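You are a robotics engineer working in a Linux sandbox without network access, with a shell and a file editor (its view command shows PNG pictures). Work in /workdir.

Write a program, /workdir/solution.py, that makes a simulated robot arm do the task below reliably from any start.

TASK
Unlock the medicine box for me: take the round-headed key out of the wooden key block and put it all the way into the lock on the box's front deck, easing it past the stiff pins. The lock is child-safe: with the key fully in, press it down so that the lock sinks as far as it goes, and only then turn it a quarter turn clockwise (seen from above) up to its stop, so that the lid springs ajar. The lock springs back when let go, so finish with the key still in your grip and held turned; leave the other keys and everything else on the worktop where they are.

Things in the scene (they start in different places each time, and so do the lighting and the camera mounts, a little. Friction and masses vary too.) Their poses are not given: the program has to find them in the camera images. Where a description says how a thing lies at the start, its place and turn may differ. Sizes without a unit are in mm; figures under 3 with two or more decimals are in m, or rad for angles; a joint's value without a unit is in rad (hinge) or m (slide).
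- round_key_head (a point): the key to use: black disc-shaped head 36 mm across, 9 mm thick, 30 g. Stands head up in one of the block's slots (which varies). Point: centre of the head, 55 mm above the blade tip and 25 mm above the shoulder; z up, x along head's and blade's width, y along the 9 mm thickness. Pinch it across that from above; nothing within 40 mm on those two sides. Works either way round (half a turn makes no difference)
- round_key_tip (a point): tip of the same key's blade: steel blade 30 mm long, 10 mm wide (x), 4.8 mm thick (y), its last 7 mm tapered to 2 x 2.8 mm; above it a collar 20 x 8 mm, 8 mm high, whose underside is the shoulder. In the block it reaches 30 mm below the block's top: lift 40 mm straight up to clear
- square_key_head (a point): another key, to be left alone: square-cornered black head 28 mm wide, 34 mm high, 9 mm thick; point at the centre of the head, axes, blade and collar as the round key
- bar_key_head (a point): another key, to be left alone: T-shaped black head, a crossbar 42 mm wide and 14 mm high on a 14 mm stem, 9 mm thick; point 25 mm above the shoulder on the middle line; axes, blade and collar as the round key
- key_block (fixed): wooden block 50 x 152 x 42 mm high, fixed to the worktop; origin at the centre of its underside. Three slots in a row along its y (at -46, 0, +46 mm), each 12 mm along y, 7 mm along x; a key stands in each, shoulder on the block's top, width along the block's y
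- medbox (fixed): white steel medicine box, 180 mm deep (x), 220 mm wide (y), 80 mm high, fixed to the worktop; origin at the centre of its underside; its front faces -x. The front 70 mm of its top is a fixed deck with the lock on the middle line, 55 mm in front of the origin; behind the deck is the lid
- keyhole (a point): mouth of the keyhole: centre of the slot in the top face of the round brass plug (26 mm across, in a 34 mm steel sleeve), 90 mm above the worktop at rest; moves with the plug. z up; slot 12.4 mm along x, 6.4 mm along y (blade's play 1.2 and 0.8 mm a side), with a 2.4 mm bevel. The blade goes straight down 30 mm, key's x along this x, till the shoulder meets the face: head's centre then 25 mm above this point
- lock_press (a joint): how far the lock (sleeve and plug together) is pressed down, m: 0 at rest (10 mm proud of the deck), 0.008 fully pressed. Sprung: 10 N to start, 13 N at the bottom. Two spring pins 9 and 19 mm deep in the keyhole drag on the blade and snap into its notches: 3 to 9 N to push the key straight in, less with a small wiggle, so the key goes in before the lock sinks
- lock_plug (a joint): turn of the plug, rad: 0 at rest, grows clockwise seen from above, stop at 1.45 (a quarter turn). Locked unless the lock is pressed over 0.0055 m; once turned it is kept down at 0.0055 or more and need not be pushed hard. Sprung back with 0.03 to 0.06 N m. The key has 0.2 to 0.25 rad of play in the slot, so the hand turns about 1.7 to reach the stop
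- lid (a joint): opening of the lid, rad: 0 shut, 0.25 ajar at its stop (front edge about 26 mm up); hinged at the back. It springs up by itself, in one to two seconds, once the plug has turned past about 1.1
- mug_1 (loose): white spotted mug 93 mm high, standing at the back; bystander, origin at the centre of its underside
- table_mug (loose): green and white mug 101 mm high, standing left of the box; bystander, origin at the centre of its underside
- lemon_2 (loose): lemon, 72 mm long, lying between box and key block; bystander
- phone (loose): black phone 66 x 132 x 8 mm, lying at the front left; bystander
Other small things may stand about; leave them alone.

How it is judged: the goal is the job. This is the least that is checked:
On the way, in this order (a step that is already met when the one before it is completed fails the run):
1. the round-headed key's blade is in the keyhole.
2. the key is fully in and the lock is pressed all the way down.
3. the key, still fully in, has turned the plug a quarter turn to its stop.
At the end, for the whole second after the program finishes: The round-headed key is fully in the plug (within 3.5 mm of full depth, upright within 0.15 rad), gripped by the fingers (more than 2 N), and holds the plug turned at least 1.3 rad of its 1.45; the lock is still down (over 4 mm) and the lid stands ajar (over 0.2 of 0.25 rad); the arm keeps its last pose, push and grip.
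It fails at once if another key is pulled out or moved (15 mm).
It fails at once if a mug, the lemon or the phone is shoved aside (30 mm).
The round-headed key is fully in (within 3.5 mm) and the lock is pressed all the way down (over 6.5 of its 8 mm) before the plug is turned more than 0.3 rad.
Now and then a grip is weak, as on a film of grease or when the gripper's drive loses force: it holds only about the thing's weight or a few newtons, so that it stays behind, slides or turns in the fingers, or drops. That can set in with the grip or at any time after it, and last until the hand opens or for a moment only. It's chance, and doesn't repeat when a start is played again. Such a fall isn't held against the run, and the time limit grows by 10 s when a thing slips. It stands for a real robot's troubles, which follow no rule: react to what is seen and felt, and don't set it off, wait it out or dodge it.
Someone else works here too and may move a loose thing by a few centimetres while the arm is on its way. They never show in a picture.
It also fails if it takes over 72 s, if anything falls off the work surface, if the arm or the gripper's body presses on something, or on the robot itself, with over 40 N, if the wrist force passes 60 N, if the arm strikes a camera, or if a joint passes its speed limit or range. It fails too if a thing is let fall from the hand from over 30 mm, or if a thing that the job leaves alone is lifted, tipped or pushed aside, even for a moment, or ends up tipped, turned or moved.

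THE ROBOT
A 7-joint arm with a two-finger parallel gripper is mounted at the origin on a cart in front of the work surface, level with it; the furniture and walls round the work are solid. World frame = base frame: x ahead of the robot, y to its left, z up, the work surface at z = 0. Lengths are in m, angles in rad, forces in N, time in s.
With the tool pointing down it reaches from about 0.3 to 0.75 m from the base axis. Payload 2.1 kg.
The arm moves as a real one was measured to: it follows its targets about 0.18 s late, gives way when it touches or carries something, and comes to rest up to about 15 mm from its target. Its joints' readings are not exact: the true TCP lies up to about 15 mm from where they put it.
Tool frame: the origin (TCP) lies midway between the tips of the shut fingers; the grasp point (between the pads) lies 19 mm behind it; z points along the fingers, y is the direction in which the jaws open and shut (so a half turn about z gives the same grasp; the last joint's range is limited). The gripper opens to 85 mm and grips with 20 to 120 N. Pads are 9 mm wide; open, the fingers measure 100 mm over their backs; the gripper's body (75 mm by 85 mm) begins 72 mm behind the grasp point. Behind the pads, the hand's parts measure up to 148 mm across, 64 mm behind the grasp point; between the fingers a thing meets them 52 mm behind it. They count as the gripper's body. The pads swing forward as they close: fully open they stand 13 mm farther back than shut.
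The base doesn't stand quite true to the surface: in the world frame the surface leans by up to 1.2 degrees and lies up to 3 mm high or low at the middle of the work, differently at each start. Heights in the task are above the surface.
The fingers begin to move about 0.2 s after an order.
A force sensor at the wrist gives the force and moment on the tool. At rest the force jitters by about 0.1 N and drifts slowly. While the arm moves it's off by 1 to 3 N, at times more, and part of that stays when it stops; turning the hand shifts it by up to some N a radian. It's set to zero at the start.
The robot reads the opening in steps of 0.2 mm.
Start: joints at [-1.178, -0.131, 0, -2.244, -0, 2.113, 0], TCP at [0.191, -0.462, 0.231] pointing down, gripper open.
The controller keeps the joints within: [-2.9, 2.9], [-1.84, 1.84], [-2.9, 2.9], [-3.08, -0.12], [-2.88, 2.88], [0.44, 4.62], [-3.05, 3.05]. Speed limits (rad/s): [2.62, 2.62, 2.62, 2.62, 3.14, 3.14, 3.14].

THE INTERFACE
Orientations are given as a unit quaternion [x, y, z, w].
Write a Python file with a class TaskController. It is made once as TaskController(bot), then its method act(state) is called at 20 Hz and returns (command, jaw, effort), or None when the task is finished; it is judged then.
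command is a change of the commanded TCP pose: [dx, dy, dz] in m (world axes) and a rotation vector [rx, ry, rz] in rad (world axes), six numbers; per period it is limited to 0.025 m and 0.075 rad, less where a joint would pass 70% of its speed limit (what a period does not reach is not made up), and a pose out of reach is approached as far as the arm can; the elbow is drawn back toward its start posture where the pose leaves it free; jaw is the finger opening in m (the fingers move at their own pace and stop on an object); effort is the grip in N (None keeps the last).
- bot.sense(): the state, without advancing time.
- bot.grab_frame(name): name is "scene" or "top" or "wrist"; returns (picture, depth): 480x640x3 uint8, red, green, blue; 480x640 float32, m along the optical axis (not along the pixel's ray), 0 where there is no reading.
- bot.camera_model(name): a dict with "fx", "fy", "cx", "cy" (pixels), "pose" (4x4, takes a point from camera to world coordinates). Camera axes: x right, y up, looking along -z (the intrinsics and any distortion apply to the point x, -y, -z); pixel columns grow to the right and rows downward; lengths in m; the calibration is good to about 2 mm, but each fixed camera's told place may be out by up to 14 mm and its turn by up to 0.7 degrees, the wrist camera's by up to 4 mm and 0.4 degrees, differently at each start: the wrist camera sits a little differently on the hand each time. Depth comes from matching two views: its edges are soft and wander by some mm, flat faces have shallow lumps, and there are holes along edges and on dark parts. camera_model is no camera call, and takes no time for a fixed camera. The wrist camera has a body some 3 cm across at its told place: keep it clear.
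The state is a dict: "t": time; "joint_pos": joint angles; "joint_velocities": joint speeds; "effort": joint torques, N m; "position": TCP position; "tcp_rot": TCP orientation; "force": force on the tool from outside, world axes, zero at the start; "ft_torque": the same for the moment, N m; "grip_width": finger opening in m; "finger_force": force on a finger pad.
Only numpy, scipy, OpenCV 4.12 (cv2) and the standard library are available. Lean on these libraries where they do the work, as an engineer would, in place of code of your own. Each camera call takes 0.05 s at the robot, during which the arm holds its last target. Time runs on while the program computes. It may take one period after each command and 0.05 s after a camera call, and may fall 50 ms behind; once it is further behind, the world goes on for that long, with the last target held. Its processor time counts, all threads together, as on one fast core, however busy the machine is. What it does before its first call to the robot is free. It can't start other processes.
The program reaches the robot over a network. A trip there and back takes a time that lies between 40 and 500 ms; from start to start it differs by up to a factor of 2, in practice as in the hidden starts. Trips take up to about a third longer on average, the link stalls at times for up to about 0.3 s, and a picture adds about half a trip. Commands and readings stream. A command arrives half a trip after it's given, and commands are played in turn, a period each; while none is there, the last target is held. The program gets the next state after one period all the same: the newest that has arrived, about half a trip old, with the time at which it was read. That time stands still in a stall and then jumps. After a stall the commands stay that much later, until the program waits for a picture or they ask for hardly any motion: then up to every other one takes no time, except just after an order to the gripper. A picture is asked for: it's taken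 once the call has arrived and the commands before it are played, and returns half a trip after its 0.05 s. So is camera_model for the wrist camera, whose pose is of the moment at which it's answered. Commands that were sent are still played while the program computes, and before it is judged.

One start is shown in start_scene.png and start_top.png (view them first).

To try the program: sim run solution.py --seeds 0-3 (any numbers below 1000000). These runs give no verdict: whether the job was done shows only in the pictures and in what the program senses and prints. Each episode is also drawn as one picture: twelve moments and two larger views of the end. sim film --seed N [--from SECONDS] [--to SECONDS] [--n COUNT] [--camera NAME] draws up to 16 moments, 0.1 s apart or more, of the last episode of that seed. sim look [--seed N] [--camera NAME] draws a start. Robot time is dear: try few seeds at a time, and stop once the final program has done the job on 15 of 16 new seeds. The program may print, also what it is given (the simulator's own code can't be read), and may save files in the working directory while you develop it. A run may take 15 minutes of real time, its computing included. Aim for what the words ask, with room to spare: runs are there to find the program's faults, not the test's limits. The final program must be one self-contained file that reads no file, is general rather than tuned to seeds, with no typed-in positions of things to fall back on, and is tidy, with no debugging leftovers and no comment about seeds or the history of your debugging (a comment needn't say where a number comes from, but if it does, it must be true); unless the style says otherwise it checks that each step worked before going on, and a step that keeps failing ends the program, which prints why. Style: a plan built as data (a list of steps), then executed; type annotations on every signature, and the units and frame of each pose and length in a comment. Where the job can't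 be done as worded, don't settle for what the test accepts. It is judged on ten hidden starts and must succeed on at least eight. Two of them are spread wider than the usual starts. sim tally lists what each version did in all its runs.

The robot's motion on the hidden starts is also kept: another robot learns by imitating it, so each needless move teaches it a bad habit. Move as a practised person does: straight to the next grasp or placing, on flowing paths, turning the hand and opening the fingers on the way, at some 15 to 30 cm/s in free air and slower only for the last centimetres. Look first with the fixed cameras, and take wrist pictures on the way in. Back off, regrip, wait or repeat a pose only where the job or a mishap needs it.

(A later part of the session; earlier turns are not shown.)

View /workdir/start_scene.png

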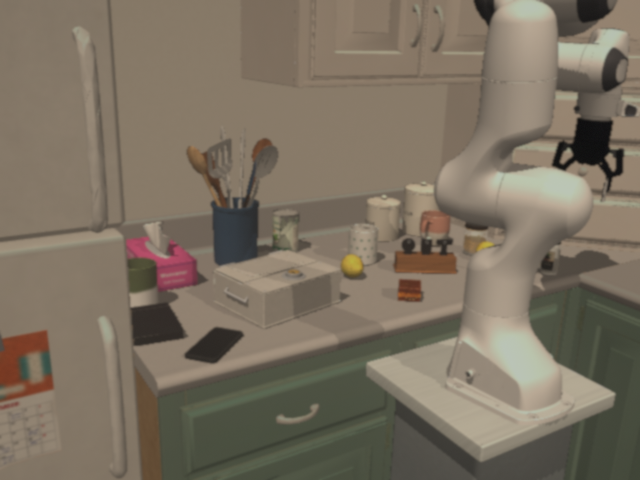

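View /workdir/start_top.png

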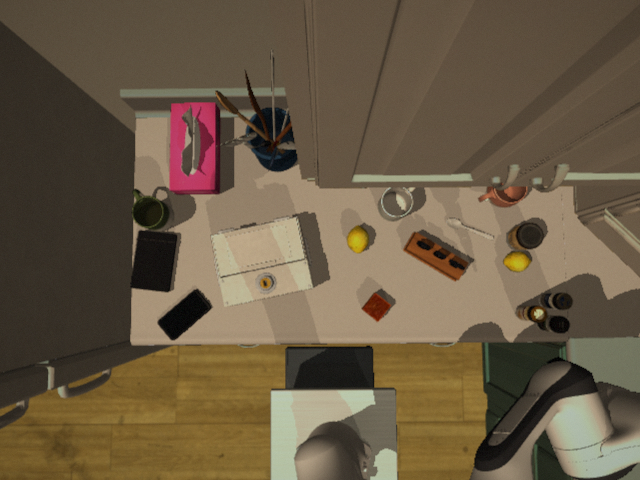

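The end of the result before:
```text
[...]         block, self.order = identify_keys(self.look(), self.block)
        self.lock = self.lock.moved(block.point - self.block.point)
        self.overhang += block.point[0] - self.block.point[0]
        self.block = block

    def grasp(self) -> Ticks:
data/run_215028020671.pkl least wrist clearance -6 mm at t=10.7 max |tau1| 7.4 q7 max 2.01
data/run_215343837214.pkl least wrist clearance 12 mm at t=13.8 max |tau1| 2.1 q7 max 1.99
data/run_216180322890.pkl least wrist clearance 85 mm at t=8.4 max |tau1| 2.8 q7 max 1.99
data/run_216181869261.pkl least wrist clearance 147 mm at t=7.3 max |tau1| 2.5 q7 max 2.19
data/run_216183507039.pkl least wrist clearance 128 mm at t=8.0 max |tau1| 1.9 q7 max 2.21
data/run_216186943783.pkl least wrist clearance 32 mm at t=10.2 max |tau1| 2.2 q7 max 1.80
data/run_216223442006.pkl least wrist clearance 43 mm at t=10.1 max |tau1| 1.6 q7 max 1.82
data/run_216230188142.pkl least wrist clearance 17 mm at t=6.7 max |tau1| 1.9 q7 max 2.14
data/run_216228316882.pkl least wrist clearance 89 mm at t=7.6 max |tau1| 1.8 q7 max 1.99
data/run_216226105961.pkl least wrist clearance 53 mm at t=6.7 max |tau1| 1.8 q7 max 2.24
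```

```bash
cd /workdir; wc -l solution.py; md5sum solution.py; sim run solution.py --seeds 300-307 | tee f1.txt | grep -v printed | sed 's/peaks (forces.*limit)//'
```

```text
1045 solution.py
6b5f7df11cccc30a08777956b222e650  solution.py
seed 300: ran (16.92 s, 0.11 s of it while the program computed)
  : {'wrist_N': 20.96, 'joint_speed': 0.51}
    Key and lock are 8.2 mm down, the hand has turned 1.81 rad to the stop, and the lid stands at 0.23 rad.
    Done.
seed 301: ran (18.07 s, 0.07 s of it while the program computed)
  : {'wrist_N': 20.73, 'joint_speed': 0.37}
    Key and lock are 8.5 mm down, the hand has turned 1.77 rad to the stop, and the lid stands at 0.25 rad.
    Done.
seed 302: ran (16.52 s, 0.13 s of it while the program computed)
  : {'wrist_N': 21.85, 'joint_speed': 0.38}
    Key and lock are 8.5 mm down, the hand has turned 1.79 rad to the stop, and the lid stands at 0.22 rad.
    Done.
seed 303: ran (15.82 s, 0.05 s of it while the program computed)
  : {'wrist_N': 22.75, 'joint_speed': 0.38}
    Key and lock are 8.8 mm down, the hand has turned 1.78 rad to the stop, and the lid stands at 0.22 rad.
    Done.
seed 304: ran (17.77 s, 0.05 s of it while the program computed)
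  : {'wrist_N': 23.81, 'joint_speed': 0.39}
    Key and lock are 8.3 mm down, the hand has turned 1.83 rad to the stop, and the lid stands at 0.25 rad.
    Done.
seed 305: ran (19.03 s, 0.11 s of it while the program computed)
  : {'wrist_N': 22.65, 'joint_speed': 0.38}
    Key and lock are 8.2 mm down, the hand has turned 1.84 rad to the stop, and the lid stands at 0.24 rad.
    Done.
seed 306: ran (20.62 s, 0.12 s of it while the program computed)
  : {'wrist_N': 20.99, 'joint_speed': 0.41}
    Setback at 'draw': the fingers have lost their force; going on with 'regrip in block'.
    Key and lock are 8.2 mm down, the hand has turned 1.84 rad to the stop, and the lid stands at 0.26 rad.
    Done.
seed 307: ran (18.64 s, 0.12 s of it while the program computed)
  : {'wrist_N': 21.94, 'joint_speed': 0.37}
    Key and lock are 8.5 mm down, the hand has turned 1.86 rad to the stop, and the lid stands at 0.24 rad.
    Done.
seed 300 drawn, picture: /workdir/pics/film_67_300.png
seed 301 drawn, picture: /workdir/pics/film_67_301.png
seed 302 drawn, picture: /workdir/pics/film_67_302.png
seed 303 drawn, picture: /workdir/pics/film_67_303.png
seed 304 drawn, picture: /workdir/pics/film_67_304.png
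seed 305 drawn, picture: /workdir/pics/film_67_305.png
seed 306 drawn, picture: /workdir/pics/film_67_306.png
seed 307 drawn, picture: /workdir/pics/film_67_307.png
8 run
```

```bash
cd /workdir; sim run solution.py --seeds 308-315 | tee f2.txt | grep -v "printed\|drawn" | sed 's/peaks (forces.*limit)//'; python3 - <<'E'
import cv2,numpy as np,re
for k,n in (('f1.txt','a.png'),('f2.txt','b.png')):
    ims=[]
    for f in re.findall(r'picture: (\S+)',open(k).read()):
        im=cv2.imread(f)[675:]; im=np.hstack([cv2.resize(im[:,:600],(400,300)),cv2.resize(im[130:340,720:1140],(480,300))]); cv2.putText(im,f[-7:-4],(5,290),0,.7,(0,255,255),2); ims.append(im)
    cv2.imwrite(n,np.vstack([np.hstack(ims[i:i+2]) for i in range(0,8,2)]))
E
```

View /workdir/a.png

View /workdir/b.png

```text
seed 308: ran (19.12 s, 0.12 s of it while the program computed)
  : {'wrist_N': 19.42, 'joint_speed': 0.4}
    Setback at 'draw': the fingers have lost their force; going on with 'regrip in block'.
    Key and lock are 8.9 mm down, the hand has turned 1.80 rad to the stop, and the lid stands at 0.23 rad.
    Done.
seed 309: ran (17.25 s, 0.07 s of it while the program computed)
  : {'wrist_N': 22.3, 'joint_speed': 0.38}
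    Key and lock are 8.2 mm down, the hand has turned 1.81 rad to the stop, and the lid stands at 0.22 rad.
    Done.
seed 310: ran (16.87 s, 0.07 s of it while the program computed)
  : {'wrist_N': 22.62, 'joint_speed': 0.38}
    Key and lock are 8.1 mm down, the hand has turned 1.81 rad to the stop, and the lid stands at 0.24 rad.
    Done.
seed 311: ran (18.52 s, 0.07 s of it while the program computed)
  : {'wrist_N': 23.83, 'joint_speed': 0.37}
    Key and lock are 9.0 mm down, the hand has turned 1.78 rad to the stop, and the lid stands at 0.23 rad.
    Done.
seed 312: ran (17.83 s, 0.11 s of it while the program computed)
  : {'wrist_N': 24.64, 'joint_speed': 0.38}
    Key and lock are 8.6 mm down, the hand has turned 1.86 rad to the stop, and the lid stands at 0.26 rad.
    Done.
seed 313: ran (17.62 s)
  : {'wrist_N': 22.59, 'joint_speed': 0.5}
    Key and lock are 8.4 mm down, the hand has turned 1.80 rad to the stop, and the lid stands at 0.23 rad.
    Done.
seed 314: ran (16.41 s, 0.12 s of it while the program computed)
  : {'wrist_N': 21.23, 'joint_speed': 0.37}
    Key and lock are 8.3 mm down, the hand has turned 1.80 rad to the stop, and the lid stands at 0.25 rad.
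    Done.
seed 315: ran (16.22 s, 0.13 s of it while the program computed)
  : {'wrist_N': 22.89, 'joint_speed': 0.38}
    Key and lock are 8.6 mm down, the hand has turned 1.81 rad to the stop, and the lid stands at 0.22 rad.
    Done.
8 run
```

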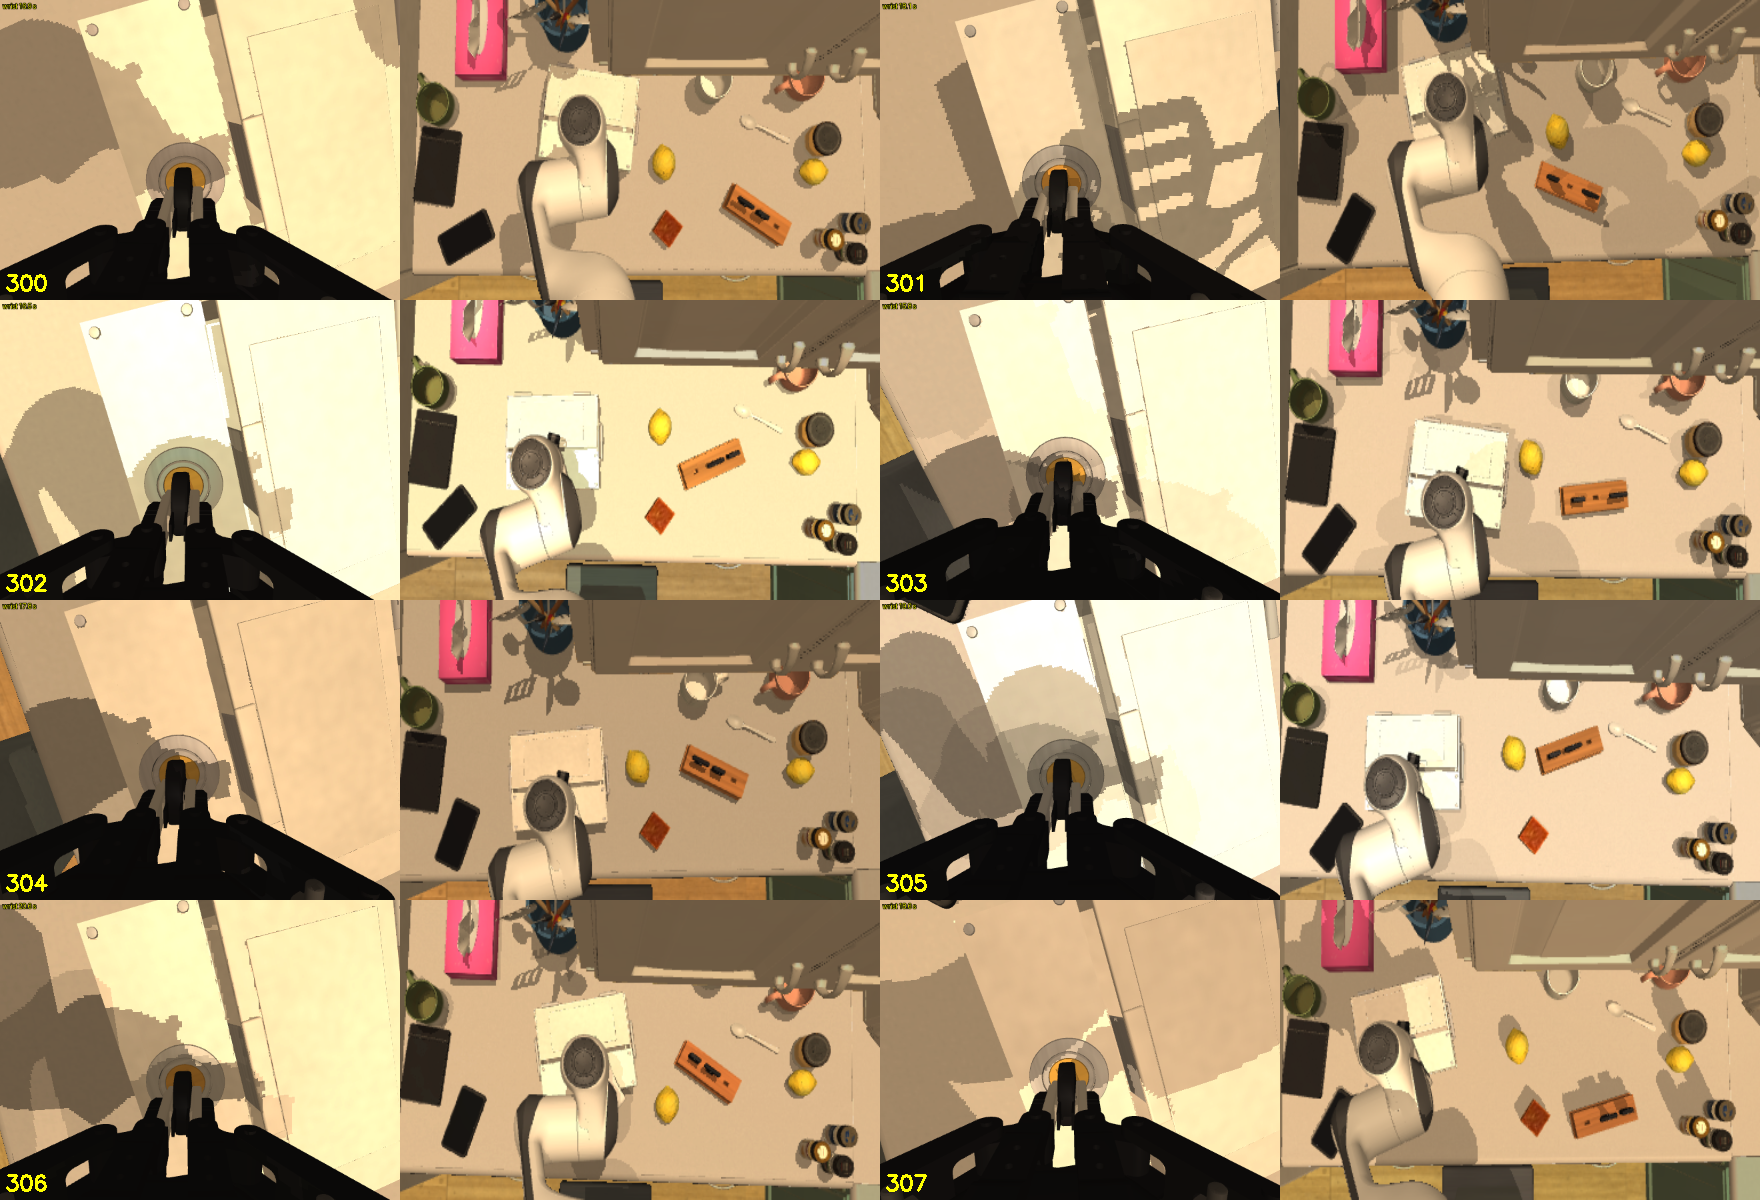

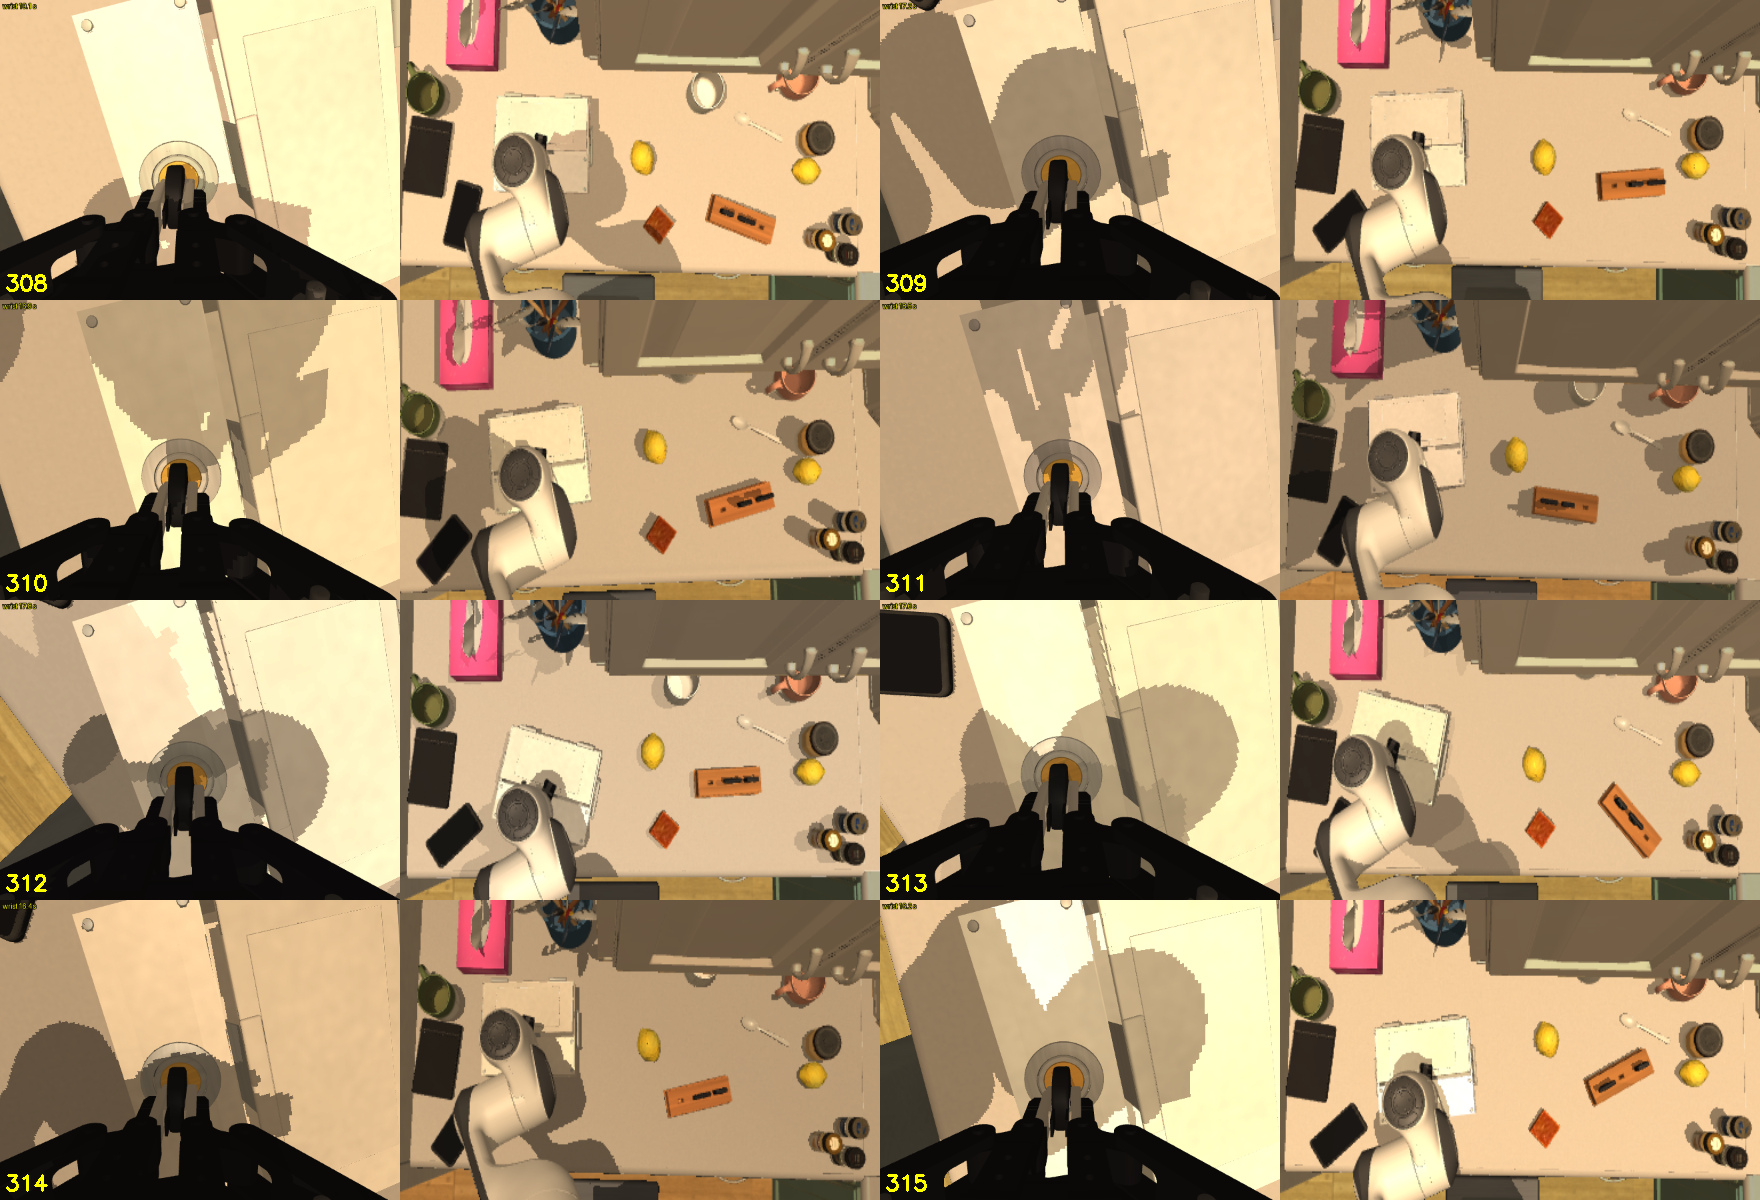

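```bash
cd /workdir; md5sum solution.py; sim tally | tail -8; mkdir -p dev && mv v[0-9]*.py dev*.py probe*.py coarse.py plot.py show.py mkdev.py ed.py faults.py f_tmp.py solution_dbg.py *.sh *.txt a.png b.png c.png tmp.png data dev/ 2>/dev/null; rm -rf __pycache__; ls; grep -n -i "seed\|DBG\|open(" solution.py; python3 - <<'E'
import ast
for n in ast.walk(ast.parse(open('solution.py').read())):
    if isinstance(n,ast.FunctionDef) and (n.returns is None or any(a.annotation is None and a.arg not in('self','cls') for a in n.args.args)): print('unannotated',n.name)
E
```

```text
6b5f7df11cccc30a08777956b222e650  solution.py
version 10, dev_left.py: 1 runs, on seeds 20; peak wrist force 4 N, highest fall 0 mm, largest shift of a thing to be left alone 0 mm
version 11, dev_lean0.25.py: 1 runs, on seeds 14; peak wrist force 20 N, highest fall 0 mm, largest shift of a thing to be left alone 0 mm
version 12, dev_grease_insert.py: 1 runs, on seeds 17; peak wrist force 22 N, highest fall 0 mm, largest shift of a thing to be left alone 0 mm
version 13, dev_left.py: 1 runs, on seeds 20; peak wrist force 21 N, highest fall 0 mm, largest shift of a thing to be left alone 0 mm
version 14, dev_grease_aim.py: 1 runs, on seeds 12; peak wrist force 8 N, highest fall 0 mm, largest shift of a thing to be left alone 0 mm
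version 15, probe.py: 12 runs, on seeds 106-107,111,117,120,123,127,132,134-135,140-141; peak wrist force 0 N, highest fall 0 mm, largest shift of a thing to be left alone 0 mm
version 16, dev.py: 8 runs, on seeds 107,111,117,120,127,132,134,140; peak wrist force 23 N, highest fall 0 mm, largest shift of a thing to be left alone 0 mm
version 17, solution.py as it stands: 16 runs, on seeds 300-315; peak wrist force 25 N, highest fall 0 mm, largest shift of a thing to be left alone 0 mm
dev
pics
solution.py
start_scene.png
start_top.png
```

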